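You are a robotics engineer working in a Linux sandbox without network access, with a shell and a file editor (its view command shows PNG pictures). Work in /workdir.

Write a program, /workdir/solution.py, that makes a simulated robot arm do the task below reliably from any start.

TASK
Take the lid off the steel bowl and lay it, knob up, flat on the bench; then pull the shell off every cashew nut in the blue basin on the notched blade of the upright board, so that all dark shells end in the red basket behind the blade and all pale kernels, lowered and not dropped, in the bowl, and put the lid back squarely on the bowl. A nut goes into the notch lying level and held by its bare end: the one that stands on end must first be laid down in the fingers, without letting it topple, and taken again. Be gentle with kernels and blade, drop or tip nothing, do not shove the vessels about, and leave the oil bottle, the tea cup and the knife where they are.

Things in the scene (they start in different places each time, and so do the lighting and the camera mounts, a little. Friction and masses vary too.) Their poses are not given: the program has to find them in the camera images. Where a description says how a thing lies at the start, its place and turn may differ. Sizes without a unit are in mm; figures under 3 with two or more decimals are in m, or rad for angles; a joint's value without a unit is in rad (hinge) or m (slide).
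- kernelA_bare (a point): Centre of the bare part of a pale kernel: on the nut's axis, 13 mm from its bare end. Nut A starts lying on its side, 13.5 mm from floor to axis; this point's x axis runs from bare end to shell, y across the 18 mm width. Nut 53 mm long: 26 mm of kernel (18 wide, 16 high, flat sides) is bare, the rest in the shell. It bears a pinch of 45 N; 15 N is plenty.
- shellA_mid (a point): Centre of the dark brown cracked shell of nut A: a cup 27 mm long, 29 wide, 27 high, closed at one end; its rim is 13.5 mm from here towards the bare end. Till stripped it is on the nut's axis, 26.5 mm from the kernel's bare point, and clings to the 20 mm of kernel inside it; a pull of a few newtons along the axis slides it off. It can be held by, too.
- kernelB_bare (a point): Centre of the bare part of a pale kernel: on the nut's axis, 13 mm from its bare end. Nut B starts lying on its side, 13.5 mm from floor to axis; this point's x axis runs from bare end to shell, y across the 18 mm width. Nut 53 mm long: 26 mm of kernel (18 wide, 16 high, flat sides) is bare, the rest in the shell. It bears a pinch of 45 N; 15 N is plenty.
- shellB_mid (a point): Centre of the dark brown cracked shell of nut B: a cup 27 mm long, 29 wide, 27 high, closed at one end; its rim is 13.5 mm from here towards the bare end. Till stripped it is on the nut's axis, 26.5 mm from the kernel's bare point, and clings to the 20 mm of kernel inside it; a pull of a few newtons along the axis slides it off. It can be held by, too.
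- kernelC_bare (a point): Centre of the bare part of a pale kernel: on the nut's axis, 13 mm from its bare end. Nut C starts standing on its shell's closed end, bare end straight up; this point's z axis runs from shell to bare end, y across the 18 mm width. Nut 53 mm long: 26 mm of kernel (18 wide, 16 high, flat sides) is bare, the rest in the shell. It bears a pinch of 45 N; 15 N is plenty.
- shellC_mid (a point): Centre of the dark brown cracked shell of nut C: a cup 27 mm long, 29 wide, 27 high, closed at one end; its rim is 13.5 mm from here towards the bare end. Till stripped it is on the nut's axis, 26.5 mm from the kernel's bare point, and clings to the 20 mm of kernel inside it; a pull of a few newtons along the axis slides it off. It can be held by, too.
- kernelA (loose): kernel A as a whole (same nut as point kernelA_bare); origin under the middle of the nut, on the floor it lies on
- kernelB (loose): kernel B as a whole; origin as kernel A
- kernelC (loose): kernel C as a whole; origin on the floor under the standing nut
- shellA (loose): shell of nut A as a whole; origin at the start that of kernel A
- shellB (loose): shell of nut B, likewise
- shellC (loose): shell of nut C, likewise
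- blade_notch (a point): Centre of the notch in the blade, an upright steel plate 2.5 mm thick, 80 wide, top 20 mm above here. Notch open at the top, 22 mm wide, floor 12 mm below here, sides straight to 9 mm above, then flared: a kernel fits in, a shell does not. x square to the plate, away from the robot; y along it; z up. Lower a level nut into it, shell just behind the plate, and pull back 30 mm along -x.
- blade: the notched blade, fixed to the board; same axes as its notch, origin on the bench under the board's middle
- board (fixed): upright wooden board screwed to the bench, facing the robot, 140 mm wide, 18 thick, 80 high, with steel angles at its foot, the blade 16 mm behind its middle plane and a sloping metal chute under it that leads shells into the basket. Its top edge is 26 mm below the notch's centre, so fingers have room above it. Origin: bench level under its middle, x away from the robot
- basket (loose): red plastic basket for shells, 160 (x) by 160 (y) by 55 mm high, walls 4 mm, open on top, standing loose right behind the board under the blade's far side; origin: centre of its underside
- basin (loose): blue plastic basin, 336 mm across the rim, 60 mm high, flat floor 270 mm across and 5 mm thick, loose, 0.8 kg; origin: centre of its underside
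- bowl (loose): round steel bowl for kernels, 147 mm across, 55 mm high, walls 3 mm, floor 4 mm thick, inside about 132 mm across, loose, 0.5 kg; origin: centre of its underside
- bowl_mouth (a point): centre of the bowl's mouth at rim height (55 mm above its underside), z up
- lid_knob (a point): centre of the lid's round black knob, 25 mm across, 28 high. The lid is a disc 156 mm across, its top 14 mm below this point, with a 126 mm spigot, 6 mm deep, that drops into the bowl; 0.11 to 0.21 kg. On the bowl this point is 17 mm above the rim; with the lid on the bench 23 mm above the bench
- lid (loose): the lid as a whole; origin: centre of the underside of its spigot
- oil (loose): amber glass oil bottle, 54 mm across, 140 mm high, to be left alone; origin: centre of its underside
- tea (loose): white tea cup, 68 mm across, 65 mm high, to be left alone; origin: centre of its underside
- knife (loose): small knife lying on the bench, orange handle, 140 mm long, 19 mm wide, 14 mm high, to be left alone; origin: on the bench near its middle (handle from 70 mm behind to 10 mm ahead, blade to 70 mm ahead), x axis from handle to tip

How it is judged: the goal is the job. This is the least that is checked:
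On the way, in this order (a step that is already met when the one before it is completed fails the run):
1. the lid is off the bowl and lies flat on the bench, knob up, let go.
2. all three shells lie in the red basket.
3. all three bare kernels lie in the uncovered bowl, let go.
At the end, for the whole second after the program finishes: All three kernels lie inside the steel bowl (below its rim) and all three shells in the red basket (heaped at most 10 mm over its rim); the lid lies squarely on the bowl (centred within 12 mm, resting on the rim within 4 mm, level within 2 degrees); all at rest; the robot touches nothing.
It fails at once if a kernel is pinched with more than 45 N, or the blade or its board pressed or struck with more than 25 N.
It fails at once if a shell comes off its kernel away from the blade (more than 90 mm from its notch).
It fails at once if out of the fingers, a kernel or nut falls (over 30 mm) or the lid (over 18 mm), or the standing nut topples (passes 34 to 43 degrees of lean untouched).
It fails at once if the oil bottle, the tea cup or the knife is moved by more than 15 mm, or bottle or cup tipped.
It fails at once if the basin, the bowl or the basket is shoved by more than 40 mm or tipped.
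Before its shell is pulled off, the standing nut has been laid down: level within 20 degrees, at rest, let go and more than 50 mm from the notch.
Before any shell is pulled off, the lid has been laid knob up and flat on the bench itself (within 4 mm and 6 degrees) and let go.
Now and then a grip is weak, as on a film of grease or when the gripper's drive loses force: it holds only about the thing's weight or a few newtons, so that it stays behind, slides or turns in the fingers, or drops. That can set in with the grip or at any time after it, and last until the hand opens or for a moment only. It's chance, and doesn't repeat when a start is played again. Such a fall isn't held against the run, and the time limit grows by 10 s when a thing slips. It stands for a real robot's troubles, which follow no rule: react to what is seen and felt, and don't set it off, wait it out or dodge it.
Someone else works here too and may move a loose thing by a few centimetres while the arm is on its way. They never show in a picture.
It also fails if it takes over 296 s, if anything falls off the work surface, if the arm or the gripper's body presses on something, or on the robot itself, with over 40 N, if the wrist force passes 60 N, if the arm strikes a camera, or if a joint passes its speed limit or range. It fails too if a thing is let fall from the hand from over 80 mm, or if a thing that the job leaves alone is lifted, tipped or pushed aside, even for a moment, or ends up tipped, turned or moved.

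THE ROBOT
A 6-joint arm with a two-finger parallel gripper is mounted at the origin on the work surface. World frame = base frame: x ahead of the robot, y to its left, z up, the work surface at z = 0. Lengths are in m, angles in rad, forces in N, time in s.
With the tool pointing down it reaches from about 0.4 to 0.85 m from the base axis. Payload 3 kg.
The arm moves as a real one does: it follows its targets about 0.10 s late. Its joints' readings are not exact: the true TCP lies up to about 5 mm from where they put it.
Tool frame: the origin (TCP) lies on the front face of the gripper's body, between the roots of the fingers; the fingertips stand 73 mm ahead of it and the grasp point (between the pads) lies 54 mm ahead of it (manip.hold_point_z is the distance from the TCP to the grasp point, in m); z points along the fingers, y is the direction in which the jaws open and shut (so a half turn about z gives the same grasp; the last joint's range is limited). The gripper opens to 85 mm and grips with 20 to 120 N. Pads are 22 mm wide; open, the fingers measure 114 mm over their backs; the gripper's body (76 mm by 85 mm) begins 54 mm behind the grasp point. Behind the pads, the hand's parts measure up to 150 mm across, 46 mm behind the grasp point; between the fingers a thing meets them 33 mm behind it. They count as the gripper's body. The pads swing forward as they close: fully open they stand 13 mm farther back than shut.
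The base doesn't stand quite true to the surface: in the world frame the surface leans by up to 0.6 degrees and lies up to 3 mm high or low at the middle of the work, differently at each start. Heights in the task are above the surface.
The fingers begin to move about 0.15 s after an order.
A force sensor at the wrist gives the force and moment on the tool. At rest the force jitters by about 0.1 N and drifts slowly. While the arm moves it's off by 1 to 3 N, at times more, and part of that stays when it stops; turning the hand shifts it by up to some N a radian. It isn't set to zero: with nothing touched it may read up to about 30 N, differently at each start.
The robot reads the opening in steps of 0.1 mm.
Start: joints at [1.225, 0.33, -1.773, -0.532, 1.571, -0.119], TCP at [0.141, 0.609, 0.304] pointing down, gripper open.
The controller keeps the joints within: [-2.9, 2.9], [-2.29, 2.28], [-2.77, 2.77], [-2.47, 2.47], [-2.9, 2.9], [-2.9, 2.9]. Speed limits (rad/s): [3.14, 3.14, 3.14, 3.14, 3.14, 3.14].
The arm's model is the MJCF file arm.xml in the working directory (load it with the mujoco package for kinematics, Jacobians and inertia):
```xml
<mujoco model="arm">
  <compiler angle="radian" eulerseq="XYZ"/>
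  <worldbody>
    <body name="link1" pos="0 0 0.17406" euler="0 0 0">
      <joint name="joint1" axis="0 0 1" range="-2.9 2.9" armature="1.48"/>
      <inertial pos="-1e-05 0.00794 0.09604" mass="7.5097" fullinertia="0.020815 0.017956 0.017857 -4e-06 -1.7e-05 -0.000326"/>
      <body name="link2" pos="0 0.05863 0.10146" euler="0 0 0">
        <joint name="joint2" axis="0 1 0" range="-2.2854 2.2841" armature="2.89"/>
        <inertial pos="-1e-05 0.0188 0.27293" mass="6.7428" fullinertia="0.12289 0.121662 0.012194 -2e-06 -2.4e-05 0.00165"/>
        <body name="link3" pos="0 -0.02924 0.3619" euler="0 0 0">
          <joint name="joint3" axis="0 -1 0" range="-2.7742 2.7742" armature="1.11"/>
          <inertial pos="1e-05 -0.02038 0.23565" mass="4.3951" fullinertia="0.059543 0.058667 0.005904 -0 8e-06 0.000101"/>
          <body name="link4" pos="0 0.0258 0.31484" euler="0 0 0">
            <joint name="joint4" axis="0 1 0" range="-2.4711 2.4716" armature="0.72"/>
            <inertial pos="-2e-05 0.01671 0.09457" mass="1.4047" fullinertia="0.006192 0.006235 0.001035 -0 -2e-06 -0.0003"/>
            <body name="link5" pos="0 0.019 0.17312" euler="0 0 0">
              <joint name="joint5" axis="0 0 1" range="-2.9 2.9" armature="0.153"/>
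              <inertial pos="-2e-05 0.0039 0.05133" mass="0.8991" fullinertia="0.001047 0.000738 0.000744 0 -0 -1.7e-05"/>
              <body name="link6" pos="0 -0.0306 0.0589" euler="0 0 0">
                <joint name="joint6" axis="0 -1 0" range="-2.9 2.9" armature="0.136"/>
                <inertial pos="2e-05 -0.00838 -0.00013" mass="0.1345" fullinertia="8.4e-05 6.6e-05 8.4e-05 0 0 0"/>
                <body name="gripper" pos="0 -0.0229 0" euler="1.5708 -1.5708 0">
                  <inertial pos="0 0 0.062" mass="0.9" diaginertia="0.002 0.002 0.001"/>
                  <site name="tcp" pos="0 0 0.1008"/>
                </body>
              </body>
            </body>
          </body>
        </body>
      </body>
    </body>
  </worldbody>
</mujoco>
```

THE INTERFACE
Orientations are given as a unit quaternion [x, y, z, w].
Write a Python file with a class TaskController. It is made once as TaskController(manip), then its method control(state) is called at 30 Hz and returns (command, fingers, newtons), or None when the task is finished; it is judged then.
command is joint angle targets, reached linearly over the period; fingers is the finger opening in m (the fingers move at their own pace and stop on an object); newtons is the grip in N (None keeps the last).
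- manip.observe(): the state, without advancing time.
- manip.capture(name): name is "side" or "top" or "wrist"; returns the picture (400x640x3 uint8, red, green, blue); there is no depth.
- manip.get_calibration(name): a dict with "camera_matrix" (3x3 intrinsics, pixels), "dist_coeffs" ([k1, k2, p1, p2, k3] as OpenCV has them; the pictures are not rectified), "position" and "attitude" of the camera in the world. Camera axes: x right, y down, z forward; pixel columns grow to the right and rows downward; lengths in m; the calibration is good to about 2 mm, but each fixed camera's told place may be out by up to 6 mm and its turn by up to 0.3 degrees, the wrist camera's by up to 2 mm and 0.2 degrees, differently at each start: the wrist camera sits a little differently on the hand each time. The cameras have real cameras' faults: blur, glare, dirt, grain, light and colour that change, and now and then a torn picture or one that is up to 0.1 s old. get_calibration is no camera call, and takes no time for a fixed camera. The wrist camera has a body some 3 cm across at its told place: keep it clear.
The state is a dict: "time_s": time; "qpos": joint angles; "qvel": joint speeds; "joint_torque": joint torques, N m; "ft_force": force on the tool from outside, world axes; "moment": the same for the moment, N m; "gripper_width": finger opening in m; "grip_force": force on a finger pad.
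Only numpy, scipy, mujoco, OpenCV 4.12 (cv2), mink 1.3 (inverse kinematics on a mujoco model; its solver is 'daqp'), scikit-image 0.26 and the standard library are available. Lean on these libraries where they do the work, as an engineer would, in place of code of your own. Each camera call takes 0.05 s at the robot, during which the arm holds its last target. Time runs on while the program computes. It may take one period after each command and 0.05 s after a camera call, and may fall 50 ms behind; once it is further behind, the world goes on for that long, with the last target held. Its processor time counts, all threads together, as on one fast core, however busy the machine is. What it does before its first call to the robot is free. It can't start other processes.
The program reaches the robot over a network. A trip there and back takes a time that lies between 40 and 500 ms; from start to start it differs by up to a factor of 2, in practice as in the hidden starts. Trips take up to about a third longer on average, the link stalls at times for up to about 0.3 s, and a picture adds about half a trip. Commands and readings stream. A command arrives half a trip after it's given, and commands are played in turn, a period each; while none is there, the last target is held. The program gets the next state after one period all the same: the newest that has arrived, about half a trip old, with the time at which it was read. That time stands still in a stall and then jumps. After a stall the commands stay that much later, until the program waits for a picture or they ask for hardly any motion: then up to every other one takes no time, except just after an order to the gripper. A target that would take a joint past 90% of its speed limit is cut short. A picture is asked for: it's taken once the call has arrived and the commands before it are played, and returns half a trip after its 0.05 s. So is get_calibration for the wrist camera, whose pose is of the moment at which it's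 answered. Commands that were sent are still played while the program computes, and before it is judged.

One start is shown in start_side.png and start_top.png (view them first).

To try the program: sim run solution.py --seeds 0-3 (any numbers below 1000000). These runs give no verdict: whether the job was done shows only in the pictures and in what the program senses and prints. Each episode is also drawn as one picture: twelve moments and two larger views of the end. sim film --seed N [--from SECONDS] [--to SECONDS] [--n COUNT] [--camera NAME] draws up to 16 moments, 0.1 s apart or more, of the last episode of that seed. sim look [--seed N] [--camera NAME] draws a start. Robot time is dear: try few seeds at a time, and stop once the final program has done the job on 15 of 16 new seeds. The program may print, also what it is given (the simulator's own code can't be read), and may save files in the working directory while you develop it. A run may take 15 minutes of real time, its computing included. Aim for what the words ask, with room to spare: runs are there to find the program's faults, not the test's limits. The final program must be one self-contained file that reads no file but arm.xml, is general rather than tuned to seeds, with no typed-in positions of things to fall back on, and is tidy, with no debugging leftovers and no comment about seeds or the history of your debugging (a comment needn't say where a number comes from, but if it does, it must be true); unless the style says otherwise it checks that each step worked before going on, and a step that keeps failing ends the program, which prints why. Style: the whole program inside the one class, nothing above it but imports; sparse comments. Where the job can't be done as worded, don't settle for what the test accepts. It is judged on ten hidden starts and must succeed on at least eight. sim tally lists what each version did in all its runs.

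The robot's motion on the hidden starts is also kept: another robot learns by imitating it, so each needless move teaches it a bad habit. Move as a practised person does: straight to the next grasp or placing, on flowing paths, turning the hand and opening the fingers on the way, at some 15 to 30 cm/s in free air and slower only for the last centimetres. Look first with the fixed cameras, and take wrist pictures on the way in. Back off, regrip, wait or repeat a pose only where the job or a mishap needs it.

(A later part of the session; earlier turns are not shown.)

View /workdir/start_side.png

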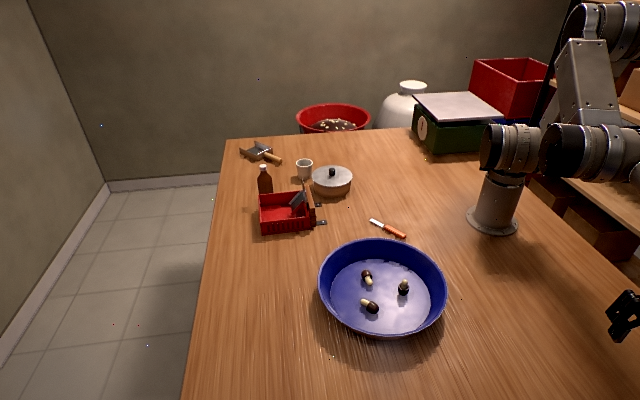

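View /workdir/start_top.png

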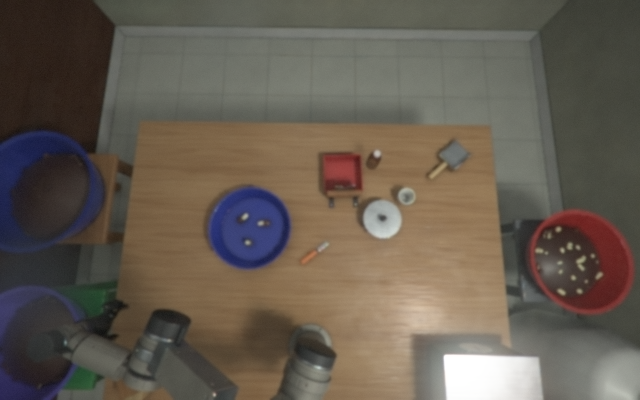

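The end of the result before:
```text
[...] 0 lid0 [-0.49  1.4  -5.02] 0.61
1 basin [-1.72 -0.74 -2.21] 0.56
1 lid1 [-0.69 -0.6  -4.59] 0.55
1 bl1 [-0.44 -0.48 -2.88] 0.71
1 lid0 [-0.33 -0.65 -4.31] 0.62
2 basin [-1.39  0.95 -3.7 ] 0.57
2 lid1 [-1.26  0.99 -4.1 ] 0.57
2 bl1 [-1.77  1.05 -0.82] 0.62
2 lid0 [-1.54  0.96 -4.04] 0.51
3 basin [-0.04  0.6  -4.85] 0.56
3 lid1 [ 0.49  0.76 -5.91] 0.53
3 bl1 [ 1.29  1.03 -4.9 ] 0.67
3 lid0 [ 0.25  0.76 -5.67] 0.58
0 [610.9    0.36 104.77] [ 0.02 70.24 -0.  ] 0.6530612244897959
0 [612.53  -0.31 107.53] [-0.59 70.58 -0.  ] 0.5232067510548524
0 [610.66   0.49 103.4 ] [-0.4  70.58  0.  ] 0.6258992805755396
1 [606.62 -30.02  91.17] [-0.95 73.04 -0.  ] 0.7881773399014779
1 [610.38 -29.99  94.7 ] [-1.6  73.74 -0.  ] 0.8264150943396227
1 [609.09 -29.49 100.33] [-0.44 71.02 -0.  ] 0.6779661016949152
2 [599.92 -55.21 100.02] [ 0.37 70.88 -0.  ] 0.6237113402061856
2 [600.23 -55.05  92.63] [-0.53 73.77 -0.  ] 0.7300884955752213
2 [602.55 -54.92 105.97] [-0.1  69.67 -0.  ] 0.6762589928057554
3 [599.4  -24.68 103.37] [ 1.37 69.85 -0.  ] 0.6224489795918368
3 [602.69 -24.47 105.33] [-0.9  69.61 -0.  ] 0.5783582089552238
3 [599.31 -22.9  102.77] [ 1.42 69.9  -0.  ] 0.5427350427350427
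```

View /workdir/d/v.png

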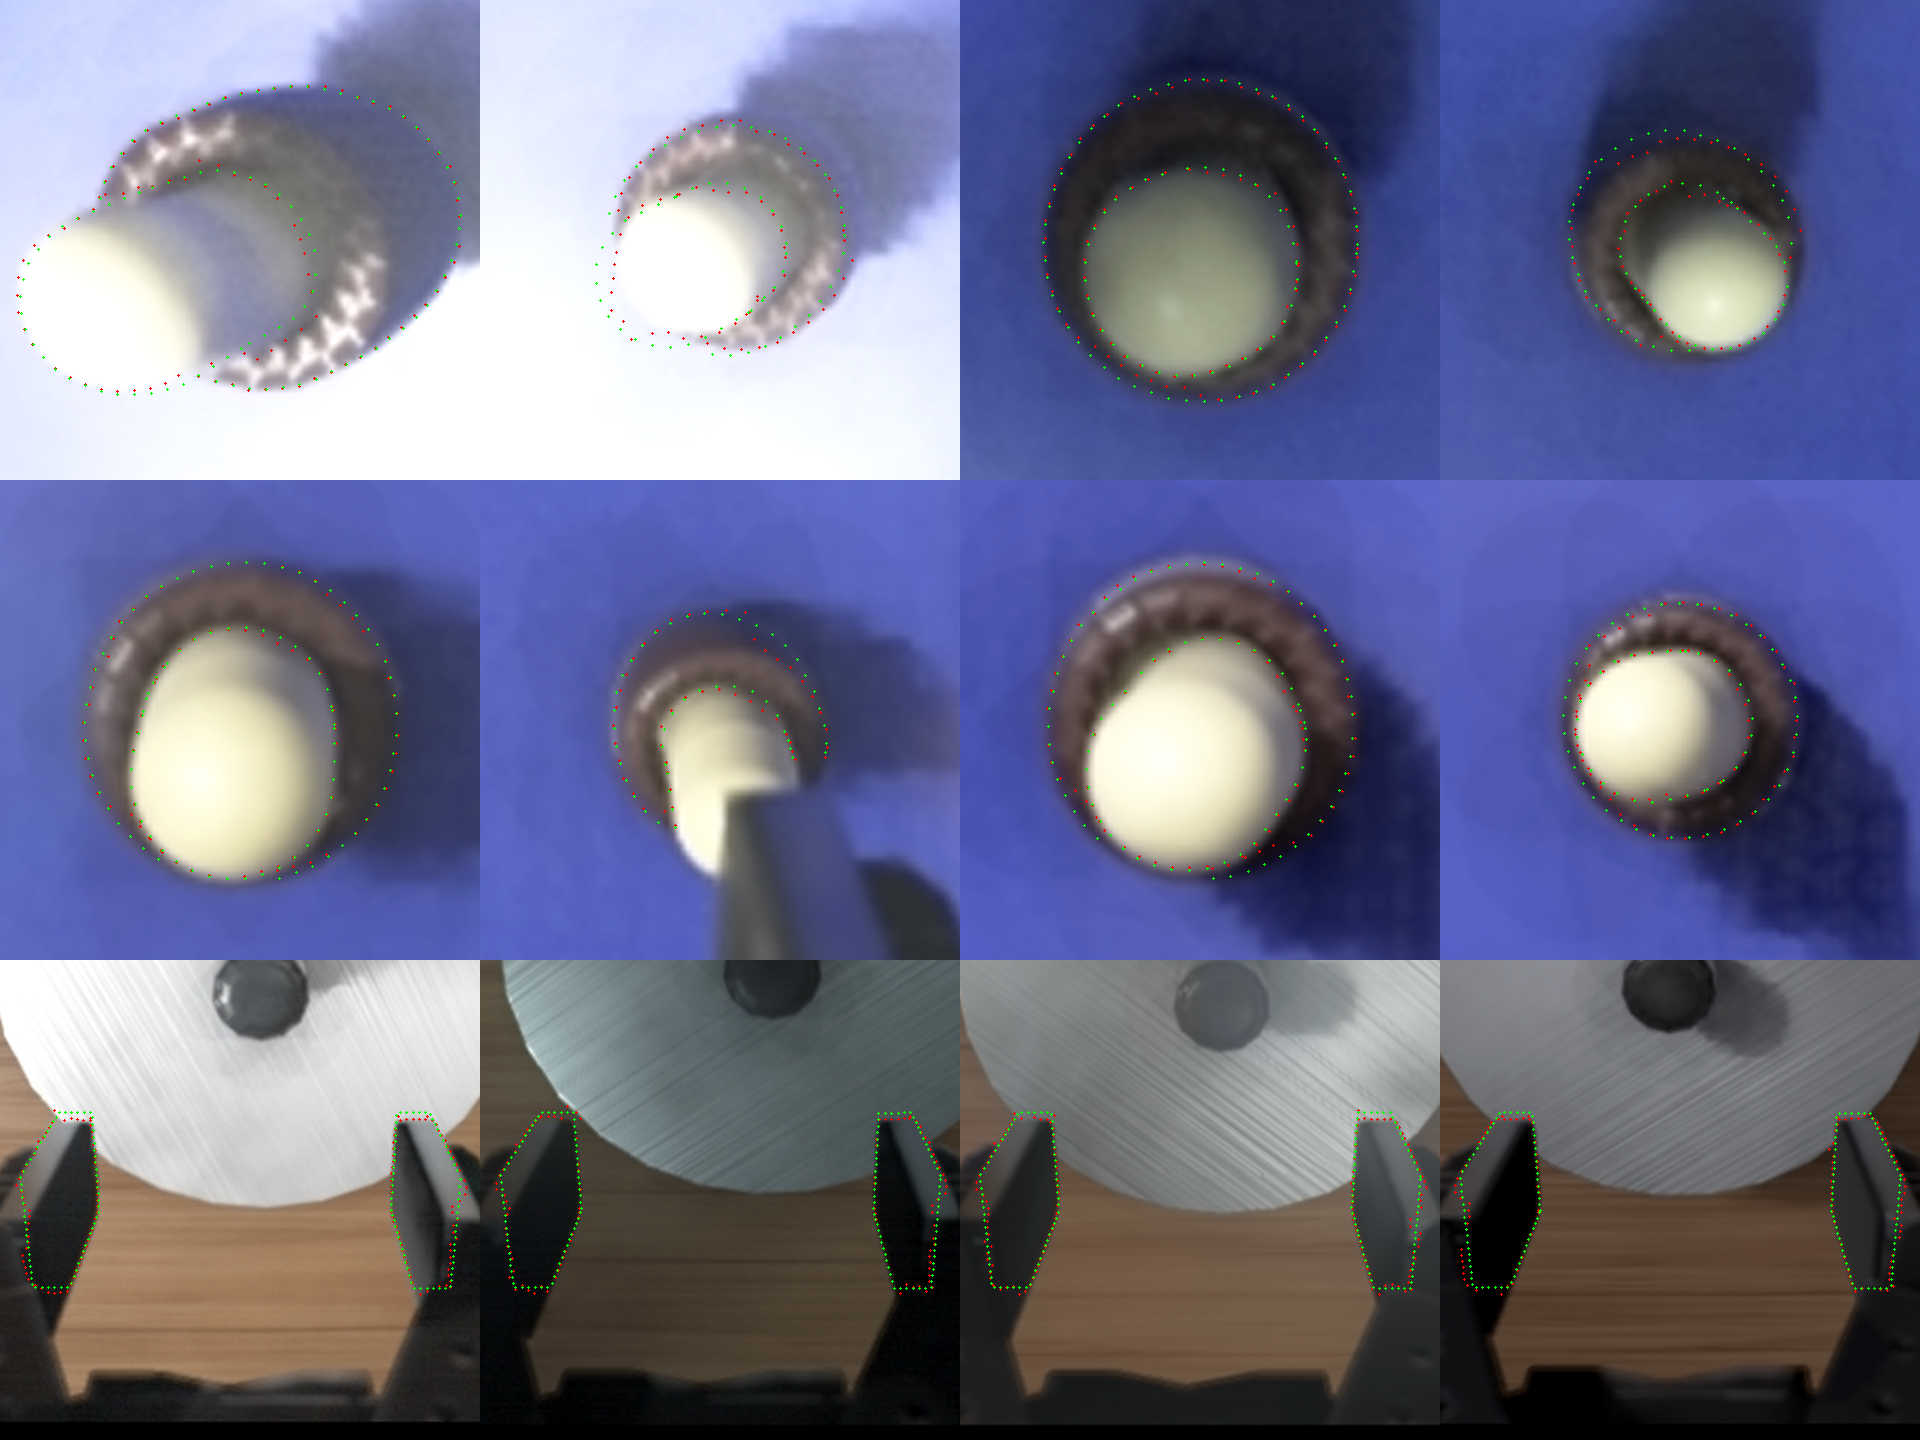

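```bash
cd /workdir; cat > dev/p0_head.py <<'E'
import cv2
import mink
import mujoco
import numpy as np
from scipy import ndimage
from scipy.spatial.transform import Rotation


class TaskController:
    """Shells three cashew nuts.

    A hand pose is (x, y, z, yaw, pitch) of the shut fingertips; positive pitch raises the camera side.
    A thing's pose is (x, y, z, yaw, pitch, roll). A nut's origin is the centre of its shell's rim,
    with x towards the shell.
    """

    DT = 1 / 30
    TIP = 0.073
    FAST, NEAR, SLOW = 0.26, 0.10, 0.035
    NOTCH_Z, RIM_Z, BASIN_FLOOR, VESSEL_FLOOR = 0.106, 0.055, 0.005, 0.004
    LID_ON_BOWL, LID_ON_BENCH = 0.058, 0.009
    RISE = {"lying": 0.0135, "standing": 0.027, "kernel": 0.008}
    GRIP_BACK = 0.020
    STAND_TILT = np.radians(42)
    SLOTS = ((0.018, 0.008), (-0.006, -0.014), (-0.028, 0.007))

    class Mishap(Exception):
        pass

    def __init__(self, manip):
        cv2.setNumThreads(1)
        self.model = mujoco.MjModel.from_xml_path("arm.xml")
        self.data = mujoco.MjData(self.model)
        self.config = mink.Configuration(self.model)
        self.task = mink.FrameTask("tcp", "site", position_cost=1.0, orientation_cost=0.3)
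        self.shapes = self.make_shapes()
        self.manip = manip
        self.state = manip.observe()
        self.q = np.array(self.state["qpos"])
        tip, axes = self.forward(self.q)
        self.pose = np.r_[tip, np.arctan2(axes[1, 0], axes[0, 0]), 0.0]
        self.cameras = {}
        for name in ("top", "side", "wrist"):
            c = manip.get_calibration(name)
            self.cameras[name] = dict(K=np.array(c["camera_matrix"]), D=np.array(c["dist_coeffs"]),
                                      p=np.array(c["position"]), R=Rotation.from_quat(c["attitude"]).as_matrix())
        wrist = self.cameras["wrist"]
        wrist.update(p=axes.T @ (wrist["p"] - tip), R=axes.T @ wrist["R"])
        self.opening, self.newtons = 0.085, 20.0
        self.held_width = None
        self.levels = []
        self.job = self.run()

    def control(self, state):
        self.state = state
        try:
            next(self.job)
        except StopIteration:
            return None
        except (RuntimeError, self.Mishap) as reason:
            print(f"Stopped at {state['time_s']:.1f} s: {reason}")
            return None
        return self.q.copy(), self.opening, self.newtons

E
cat > dev/p3_vision.py <<'E'
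    # ---- outline matching ----

    @staticmethod
    def make_shapes():
        """Each shape is a list of convex parts (points, layer, drawn); lower layers hide higher ones."""
        a = np.linspace(0, 2 * np.pi, 24, endpoint=False)

        def ring(x, r, y=0.0):
            return np.c_[np.full(24, x), y + r * np.cos(a), r * np.sin(a)]

        def dome(x, r, y):
            return np.vstack([ring(x + r * np.cos(t), abs(r) * np.sin(t), y) for t in np.linspace(0.1, 2.4, 9)])

        def disc(r, z, x=0.0, y=0.0):
            t = np.linspace(0, 2 * np.pi, 60, endpoint=False)
            return np.c_[x + r * np.cos(t), y + r * np.sin(t), np.full(60, z)]

        def box(xs, ys, zs):
            return np.array([(x, y, z) for x in xs for y in ys for z in zs], float)

        def line(p, q):
            return np.array([p, q], float)

        waist = ring(-7, 8.3, 1.15)
        bare = np.vstack([dome(-18.4, -8.25, -0.9), waist])
        neck = np.vstack([waist, ring(0, 8.2, 1.0)])
        shell = np.vstack([ring(x, r) for x, r in
                           ((0, 13.9), (7, 14.2), (14, 13.8), (21, 11.7), (24, 9.4), (26, 6.4), (27.1, 2))])
        board = [(box((-1.25, 1.25), (-11, 11), (-12,)), 1, True), (box((-25, -7), (-70, 70), (-26,)), 3, True),
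                 (box((-25, -7), (-70, 70), (-27, -106)), 4, False)]
        pads = []
        for s in (1, -1):
            board += [(box((-1.25, 1.25), (s * 18, s * 40), (20,)), 0, True),
                      (line((1.25, s * 40, 18), (1.25, s * 40, -24)), 1, True),
                      (line((0, s * 11, 9), (0, s * 11, -10)), 1, True),
                      (box((-1.25, 1.25), (s * 13, s * 40), (18, -60)), 2, False),
                      (disc(3.9, -101, -52, s * 52), 5, True),
                      (box((-65, -25), (s * 40.5, s * 63.5), (-103,)), 6, True)]
            pads += [(line((10, s * 43.5, -13), (10, s * 48, -13)), 0, True),
                     (line((9, s * 42.7, -13), (-9, s * 42.7, -13)), 0, True),
                     (line((-11, s * 42.7, -16), (-11, s * 42.7, -34)), 0, True)]
        shapes = {
            "from shell end": [(shell, 0, True), (bare, 1, True), (neck, 1, True)],
            "from bare end": [(bare, 0, True), (neck, 0, True), (shell, 1, True)],
            "kernel": [(bare, 0, True), (neck, 0, True), (np.vstack([ring(0, 8.2, 1.0), dome(12, 8, -0.9)]), 0, True)],
            "lid": [(disc(12.3, 28), 0, True), (np.vstack([disc(77.8, 0), disc(77.8, -2)]), 1, True)],
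            "bowl": [(disc(73.3, 0), 0, True)],
            "basin": [(disc(167, 0), 0, True)],
            "board": board,
            "pads": pads,
        }
        return {name: [(p / 1000, layer, drawn) for p, layer, drawn in parts] for name, parts in shapes.items()}

    @staticmethod
    def turn(pose):
        return Rotation.from_euler("ZYX", pose[3:6]).as_matrix()

    def place(self, points, pose):
        return np.asarray(points) @ self.turn(pose).T + pose[:3]

    @staticmethod
    def project(view, points):
        c = (points - view["p"]) @ view["R"]
        x, y = c[..., 0] / c[..., 2], c[..., 1] / c[..., 2]
        k1, k2, p1, p2, k3 = view["D"]
        r = np.minimum(x * x + y * y, 1.6)
        f = 1 + r * (k1 + r * (k2 + r * k3))
        xy = np.stack([x * f + 2 * p1 * x * y + p2 * (r + 2 * x * x), y * f + p1 * (r + 2 * y * y) + 2 * p2 * x * y], -1)
        return xy * np.diag(view["K"])[:2] + view["K"][:2, 2]

    @staticmethod
    def onto(view, points, z):
        """Slides points along their lines of sight to height z."""
        ray = points - view["p"]
        return view["p"] + ray * (z - view["p"][2]) / ray[..., 2:]

    def make_view(self, name, image, q, width):
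        view = dict(self.cameras[name], clear=np.ones(image.shape[:2], np.uint8))
        view["rgb"] = cv2.GaussianBlur(image.astype(np.float32), (0, 0), 0.7)
        log = cv2.log(view["rgb"] + 12)
        view["tone"] = cv2.transform(log, np.array([[1, -1, 0], [0, -1, 1], [0, 0.35, 0]], np.float32))
        r, g, b = cv2.split(log)
        view["pale"] = np.minimum(np.minimum(r, g), b)
        view["clear"][[0, -1]] = view["clear"][:, [0, -1]] = 0
        if name == "wrist":
            view["clear"][365:] = 0
            finger = np.array([(12, 0, 1), (-12, 0, 1), (12, 9, 1), (12, 16, -8), (14, 36, -48), (8, 50, -85),
                               (-12, 0, -38), (-12, 0, -70)]) / 1000 + (0, width / 2, -0.013 * (width / 0.085) ** 2.5)
            for side in (1, -1):
                self.hide(view, finger * (1, side, 1))
            tip, axes = self.forward(q)
            view.update(p=tip + axes @ view["p"], R=axes @ view["R"], tip=tip, axes=axes)
        return view

    def hide(self, view, points):
        hull = cv2.convexHull(self.project(view, points).round().astype(np.int32))
        cv2.fillConvexPoly(view["clear"], hull, 0)
        cv2.polylines(view["clear"], [hull], True, 0, 3)

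    def without(self, view, name, pose):
        view = dict(view, clear=view["clear"].copy())
        for points, _, _ in self.parts(view, name, pose):
            self.hide(view, self.place(points, pose))
        return view

    def parts(self, view, name, pose):
        if name in ("lying", "standing"):
            name = "from shell end" if (view["p"] - pose[:3]) @ self.turn(pose)[:, 0] > 0 else "from bare end"
        return self.shapes[name]

    def outline(self, view, name, pose, step):
        """Points of the shape's visible outline in its own frame, and their normals in the picture."""
        axes, rims = self.turn(pose), []
        for points, layer, drawn in self.parts(view, name, pose):
            uv = self.project(view, points @ axes.T + pose[:3])
            a = cv2.convexHull(uv.astype(np.float32), returnPoints=False)[:, 0]
            b = np.r_[a[1:], a[0]]
            edge = uv[b] - uv[a]
            length = np.hypot(*edge.T) + 1e-9
            normal = edge[:, ::-1] * (1, -1) / length[:, None]
            ends = np.cumsum(length)
            s = np.arange(step / 2, ends[-1] if drawn else 0, step)
            k = np.searchsorted(ends, s)
            t = ((ends[k] - s) / length[k])[:, None]
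            rims.append((points[a[k]] * t + points[b[k]] * (1 - t), uv[b[k]] - t * edge[k], normal[k],
                         layer, normal, (normal * uv[a]).sum(1)))
        shown = []
        for i, (points, uv, normals, layer, _, _) in enumerate(rims):
            keep = np.ones(len(uv), bool)
            for j, (_, _, _, other, sides, offsets) in enumerate(rims):
                if j != i and other <= layer and len(sides) > 2:
                    keep &= (uv @ sides.T - offsets).max(1) > (-0.05 if other == layer else 1.5)
            shown.append((points[keep], normals[keep]))
        return [np.vstack(column) for column in zip(*shown)]

    @staticmethod
    def sample(layer, uv):
        return cv2.remap(layer, uv.astype(np.float32), None, cv2.INTER_LINEAR, borderMode=cv2.BORDER_REPLICATE)

    def fit(self, view, name, pose, spread, reaches=(6, 4, 2, 2)):
        """Moves the outline onto the picture's edges. Returns the pose and the share of the outline that fits."""
        start, spread = np.array(pose, float), np.array(spread, float)
        pose, free = start.copy(), np.flatnonzero(spread)
        for reach in reaches:
            points, normals = self.outline(view, name, pose, 2.5)
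            uv = self.project(view, self.place(points, pose))
            seen = self.sample(view["clear"], uv[None])[0] > 0
            if seen.sum() < max(12, 0.2 * len(seen)):
                return pose, 0.0
            points, normals, uv = points[seen], normals[seen], uv[seen]
            s = np.arange(-reach - 2.5, reach + 2.6, 0.5)
            across = uv[:, None] + s[:, None] * normals[:, None]
            tone, rgb = (np.linalg.norm(p[:, 2:] - p[:, :-2], axis=2)
                         for p in (self.sample(view[key], across) for key in ("tone", "rgb")))
            s = s[1:-1]
            peak = np.argmax(tone * np.exp(-0.5 * (s / (reach + 0.5)) ** 2), 1)
            sharp = rgb ** 3 * np.exp(-0.5 * ((s - s[peak, None]) / 1.5) ** 2) + 1e-9
            gap = sharp @ s / sharp.sum(1)
            trust = np.clip(tone[np.arange(len(peak)), peak] / 0.06, 0, 1) ** 2
            nudges = np.eye(6)[free] * spread * 1e-3
            slope = np.stack([((self.project(view, self.place(points, pose + d)) - uv) * normals).sum(1) * 1e3
                              for d in nudges], 1)
            drift, change = (pose - start)[free] / spread[free], np.zeros(len(free))
            for scale in (reach, reach / 2, reach / 3, reach / 4):
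                weighted = slope.T * trust / (1 + ((gap - slope @ change) / scale) ** 2)
                change = np.linalg.solve(weighted @ slope + np.eye(len(free)), weighted @ gap - drift)
            pose[free] += change * spread[free]
        return pose, float(np.mean(np.sqrt(trust) / (1 + (gap - slope @ change) ** 2)))

    def plan_view(self, view, centre, cells, cell):
        """The world points of a square level grid and where the picture shows them."""
        steps = np.arange(-cells, cells + 1) * cell
        grid = np.stack(np.meshgrid(steps, steps, [0.0], indexing="ij"), -1)[:, :, 0] + centre
        return grid, self.project(view, grid)

    def scan(self, view, guesses, radius, cell, size, count=1):
        """Slides each (name, pose) guess over the level and returns the best separate matches."""
        centre, half = guesses[0][1][:3], int(size / cell)
        grid, uv = self.plan_view(view, centre, int(radius / cell) + half, cell)
        clear = cv2.erode(self.sample(view["clear"], uv), np.ones((3, 3)))
        tone, pale = self.sample(view["tone"], uv), self.sample(view["pale"], uv)
        gx, gy = (cv2.Sobel(tone, -1, *order, scale=1 / 8) for order in ((0, 1), (1, 0)))
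        ones = np.ones((1, 3), np.float32)
        xx, yy, xy = (cv2.transform(g, ones) for g in (gx * gx, gy * gy, gx * gy))
        field = np.dstack([xx - yy, 2 * xy]) * (clear / (xx + yy + 0.03 ** 2))[..., None]
        field = cv2.GaussianBlur(field, (0, 0), 0.7)
        inner = (slice(half, -half),) * 2
        blots = cv2.blur(pale, (5, 5))
        scores = []
        for name, pose in guesses:
            points, _ = self.outline(view, name, pose, 360 * cell / np.linalg.norm(view["p"] - centre))
            at = (self.onto(view, self.place(points, pose), centre[2]) - centre)[:, :2] / cell
            along = np.gradient(at, axis=0)
            angle = 2 * np.arctan2(along[:, 0], -along[:, 1])
            score = np.zeros(pale[inner].shape, np.float32)
            n = len(score)
            total = np.zeros((n, n, 2), np.float32)
            cells = np.clip(at.round().astype(int) + half, 0, 2 * half)
            for (i, j), c, s in zip(cells, np.cos(angle), np.sin(angle)):
                score += cv2.transform(field[i:i + n, j:j + n], np.array([[c, s]])) / len(at)
            if name in self.RISE:
                spots = {"lying": [(-0.016, 0, 0), (0.012, 0.007, 0), (0.012, -0.007, 0)],
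                         "standing": [(-0.018, 0, 0), (0.005, 0.013, 0), (0.005, -0.013, 0), (0.005, 0, 0.013), (0.005, 0, -0.013)],
                         "kernel": [(-0.003, 0, 0), (-0.003, 0.016, 0), (-0.003, -0.016, 0)]}[name]
                at = (self.onto(view, self.place(spots, pose), centre[2]) - centre)[:, :2] / cell
                light, *dark = (blots[i:i + n, j:j + n] for i, j in np.clip(at.round().astype(int) + half, 0, 2 * half))
                score += 0.3 * np.clip((light - np.mean(dark, 0)) / 0.7, -1, 1)
            scores.append(score)
        scores, grid = np.array(scores), grid[inner]
        best = scores.max(0) - 9 * (np.linalg.norm(grid - centre, axis=2) > radius)
        matches = []
        for _ in range(count):
            i, j = np.unravel_index(best.argmax(), best.shape)
            name, pose = guesses[scores[:, i, j].argmax()]
            matches.append((name, pose + np.r_[grid[i, j] - centre, 0, 0, 0], float(best[i, j])))
            best[np.linalg.norm(grid - grid[i, j], axis=2) < 0.03] = -9
        return matches
E
cat > dev/off.py <<'E'
import pickle,glob,cv2,numpy as np,time,sys,os
from scipy.spatial.transform import Rotation
np.set_printoptions(precision=2,suppress=True,linewidth=190)
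os.chdir('/workdir')
src=''.join(open(f).read() for f in sorted(glob.glob('dev/p[0-9]_*.py')))
open('solution.py','w').write(src)
sys.path.insert(0,'/workdir')
from solution import TaskController as T
class Fake:
    def __init__(s,D): s.D=D
    def observe(s): return s.D['st']
    def get_calibration(s,n): return s.D[n+'c']
ks=['0.68586','0.69155','0.68020','0.65791','0.70546','0.66847','0.69127','0.66370']
Ds=[pickle.load(open(f'd/probe_{k}.pkl','rb')) for k in ks]
def ctl(i): return T(Fake(Ds[i]))
def sheet(ims,n=4,f='d/v.png'):
    ims=list(ims)
    while len(ims)%n: ims.append(ims[0]*0)
    cv2.imwrite(f,np.vstack([np.hstack(ims[i:i+n]) for i in range(0,len(ims),n)])[...,::-1])
def draw(c,v,items,txt='',S=400,zoom=6):
    ps=[c.project(v,c.place(c.outline(v,n,x,3)[0],x)) for n,x in items]
    p=np.vstack(ps).clip(0,[640,400]) if ps else np.array([[0,0],[640,400.]]); m=(p.min(0)+p.max(0))/2; f=min(zoom,S*.85/np.ptp(p,axis=0).max())
    im=(255*(v['rgb']/255)**.8).astype('u1'); im[...,1]=np.where(v['clear']>0,im[...,1],np.minimum(im[...,1].astype(int)+25,255))
    im=cv2.warpAffine(im,np.array([[f,0,S/2-f*m[0]],[0,f,S/2-f*m[1]]]),(S,S),flags=cv2.INTER_CUBIC)
    for pp in ps:
        for z in (pp-m)*f+S/2: cv2.circle(im,tuple(int(round(w)) for w in z),1,(0,255,0),-1)
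    cv2.putText(im,txt,(3,15),0,.5,(255,255,0),1); return im
E
cat > dev/p2_tmp.py <<'E'
    def run(self): yield
    def forward(self, q):
        self.data.qpos[:] = q
        mujoco.mj_kinematics(self.model, self.data)
        axes = self.data.site_xmat[0].reshape(3, 3).copy()
        return self.data.site_xpos[0] + self.TIP * axes[:, 2], axes
E
cat > dev/t1.py <<'E'
from off import *
dr=[]
for i,D in enumerate(Ds):
    c=ctl(i)
    for im in D['wrist']:
        v=c.make_view('wrist',im,D['st']['qpos'],.0854); w=dict(v,**c.cameras['wrist']); w['clear']=v['clear']*0+1
        x,a=c.fit(w,'pads',np.zeros(6),[.002,.002,.002,0,0,0],(8,5,3,2)); print(i,x*1000,round(a,2))
    if i<4: dr.append(draw(c,dict(w,clear=v['clear']),[('pads',x)]))
    v=c.make_view('side',D['side'][0],None,0)
    t=time.time();b=c.scan(v,[('basin',np.array([.55,.25,.06,0,0,0]))],.2,.005,.18)[0]; t1=time.time()
    g=[('lying',np.r_[b[1][:2],.0185,y,0,0]) for y in np.arange(24)*np.pi/12]+[('standing',np.r_[b[1][:2],.032,0,np.pi/2,0])]
    m=c.scan(v,g,.125,.002,.05,4); print(b[1][:2]*1000,round(b[2],2),t1-t,time.time()-t1,[(n,round(s,2)) for n,p,s in m])
    dr.append(draw(c,v,[(n,p) for n,p,s in m[:3]],' '.join(n[0] for n,_,_ in m)))
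for i in range(4):
    V=pickle.load(open(f'd/ex1_{ks[i]}.pkl','rb')); c=ctl(i)
    for k,rad in(('basin',.13),('nut1',.06)):
        v=c.make_view('wrist',V[k]['im'],V[k]['q'],V[k]['w']); p=v['tip'][:2]+[.03,0]; t=time.time()
        g=[('lying',np.r_[p,.0185,y,0,0]) for y in np.arange(24)*np.pi/12]+[('standing',np.r_[p,.032,0,np.pi/2,0])]
        m=c.scan(v,g,rad,.002,.05,4); t1=time.time(); f=[c.fit(v,n,p,[.01,.01,.004,.3 if n=='lying' else 2,0,0]) for n,p,s in m]
        print(i,k,round(t1-t,3),round(time.time()-t1,3),[(n,round(s,2),round(a,2)) for (n,p,s),(_,a) in zip(m,f)])
        dr.append(draw(c,v,[(n,x) for (n,_,_),(x,a) in zip(m,f) if a>.5]))
sheet(dr,5)
E
python dev/t1.py
```

View /workdir/d/v.png

```text
0 [-1.16  1.25 -0.14  0.    0.    0.  ] 0.84
0 [-1.16  1.25 -0.13  0.    0.    0.  ] 0.85
[525. 315.] 0.97 0.006966590881347656 0.09511208534240723 [('lying', 1.01), ('lying', 0.97), ('standing', 0.96), ('standing', 0.7)]
1 [-0.72 -0.62 -0.16  0.    0.    0.  ] 0.9
1 [-0.71 -0.62 -0.14  0.    0.    0.  ] 0.89
[520. 320.] 0.97 0.006551504135131836 0.09787988662719727 [('lying', 0.98), ('lying', 0.94), ('standing', 0.91), ('standing', 0.58)]
2 [-1.69  1.    0.81  0.    0.    0.  ] 0.86
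2 [-1.68  1.    0.81  0.    0.    0.  ] 0.85
[575. 255.] 0.96 0.0063245296478271484 0.09295248985290527 [('lying', 1.08), ('standing', 1.01), ('lying', 0.99), ('lying', 0.67)]
3 [ 0.34  0.79 -0.71  0.    0.    0.  ] 0.89
3 [ 0.35  0.78 -0.68  0.    0.    0.  ] 0.88
[455. 230.] 0.97 0.006650686264038086 0.09535551071166992 [('lying', 1.05), ('lying', 1.0), ('standing', 1.0), ('standing', 0.8)]
4 [0.48 0.66 1.65 0.   0.   0.  ] 0.79
4 [0.49 0.67 1.61 0.   0.   0.  ] 0.78
[500. 305.] 0.9 0.0063741207122802734 0.09370279312133789 [('lying', 0.92), ('lying', 0.87), ('standing', 0.85), ('lying', 0.56)]
5 [1.46 1.11 1.21 0.   0.   0.  ] 0.88
5 [1.47 1.11 1.22 0.   0.   0.  ] 0.88
[500. 285.] 0.93 0.006447553634643555 0.09539532661437988 [('lying', 1.01), ('standing', 0.94), ('lying', 0.83), ('lying', 0.46)]
6 [-0.19  1.35 -0.78  0.    0.    0.  ] 0.86
6 [-0.14  1.35 -0.78  0.    0.    0.  ] 0.86
[525. 330.] 0.96 0.00662994384765625 0.09371709823608398 [('lying', 1.0), ('lying', 0.97), ('standing', 0.87), ('standing', 0.74)]
7 [-0.    0.2  -0.28  0.    0.    0.  ] 0.91
7 [-0.01  0.2  -0.28  0.    0.    0.  ] 0.91
[505. 350.] 0.97 0.0069332122802734375 0.09494280815124512 [('lying', 0.99), ('lying', 0.98), ('standing', 0.94), ('lying', 0.63)]
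0 basin 0.106 0.016 [('lying', 0.92, 0.75), ('lying', 0.85, 0.71), ('lying', 0.58, 0.26), ('lying', 0.47, 0.33)]
0 nut1 0.042 0.017 [('lying', 0.9, 0.79), ('lying', 0.4, 0.28), ('lying', 0.37, 0.15), ('lying', 0.34, 0.19)]
1 basin 0.109 0.017 [('standing', 1.04, 0.6), ('lying', 1.0, 0.9), ('lying', 0.88, 0.73), ('lying', 0.5, 0.34)]
1 nut1 0.042 0.017 [('lying', 0.97, 0.86), ('lying', 0.52, 0.28), ('lying', 0.36, 0.32), ('lying', 0.29, 0.18)]
2 basin 0.105 0.016 [('lying', 0.99, 0.85), ('lying', 0.92, 0.88), ('standing', 0.78, 0.68), ('lying', 0.56, 0.34)]
2 nut1 0.042 0.017 [('lying', 0.89, 0.78), ('lying', 0.54, 0.33), ('lying', 0.29, 0.22), ('standing', 0.22, 0.16)]
3 basin 0.102 0.016 [('standing', 1.03, 0.64), ('lying', 0.98, 0.83), ('lying', 0.96, 0.91), ('lying', 0.55, 0.23)]
3 nut1 0.042 0.017 [('standing', 1.04, 0.6), ('lying', 0.44, 0.16), ('lying', 0.31, 0.18), ('lying', 0.28, 0.19)]
```

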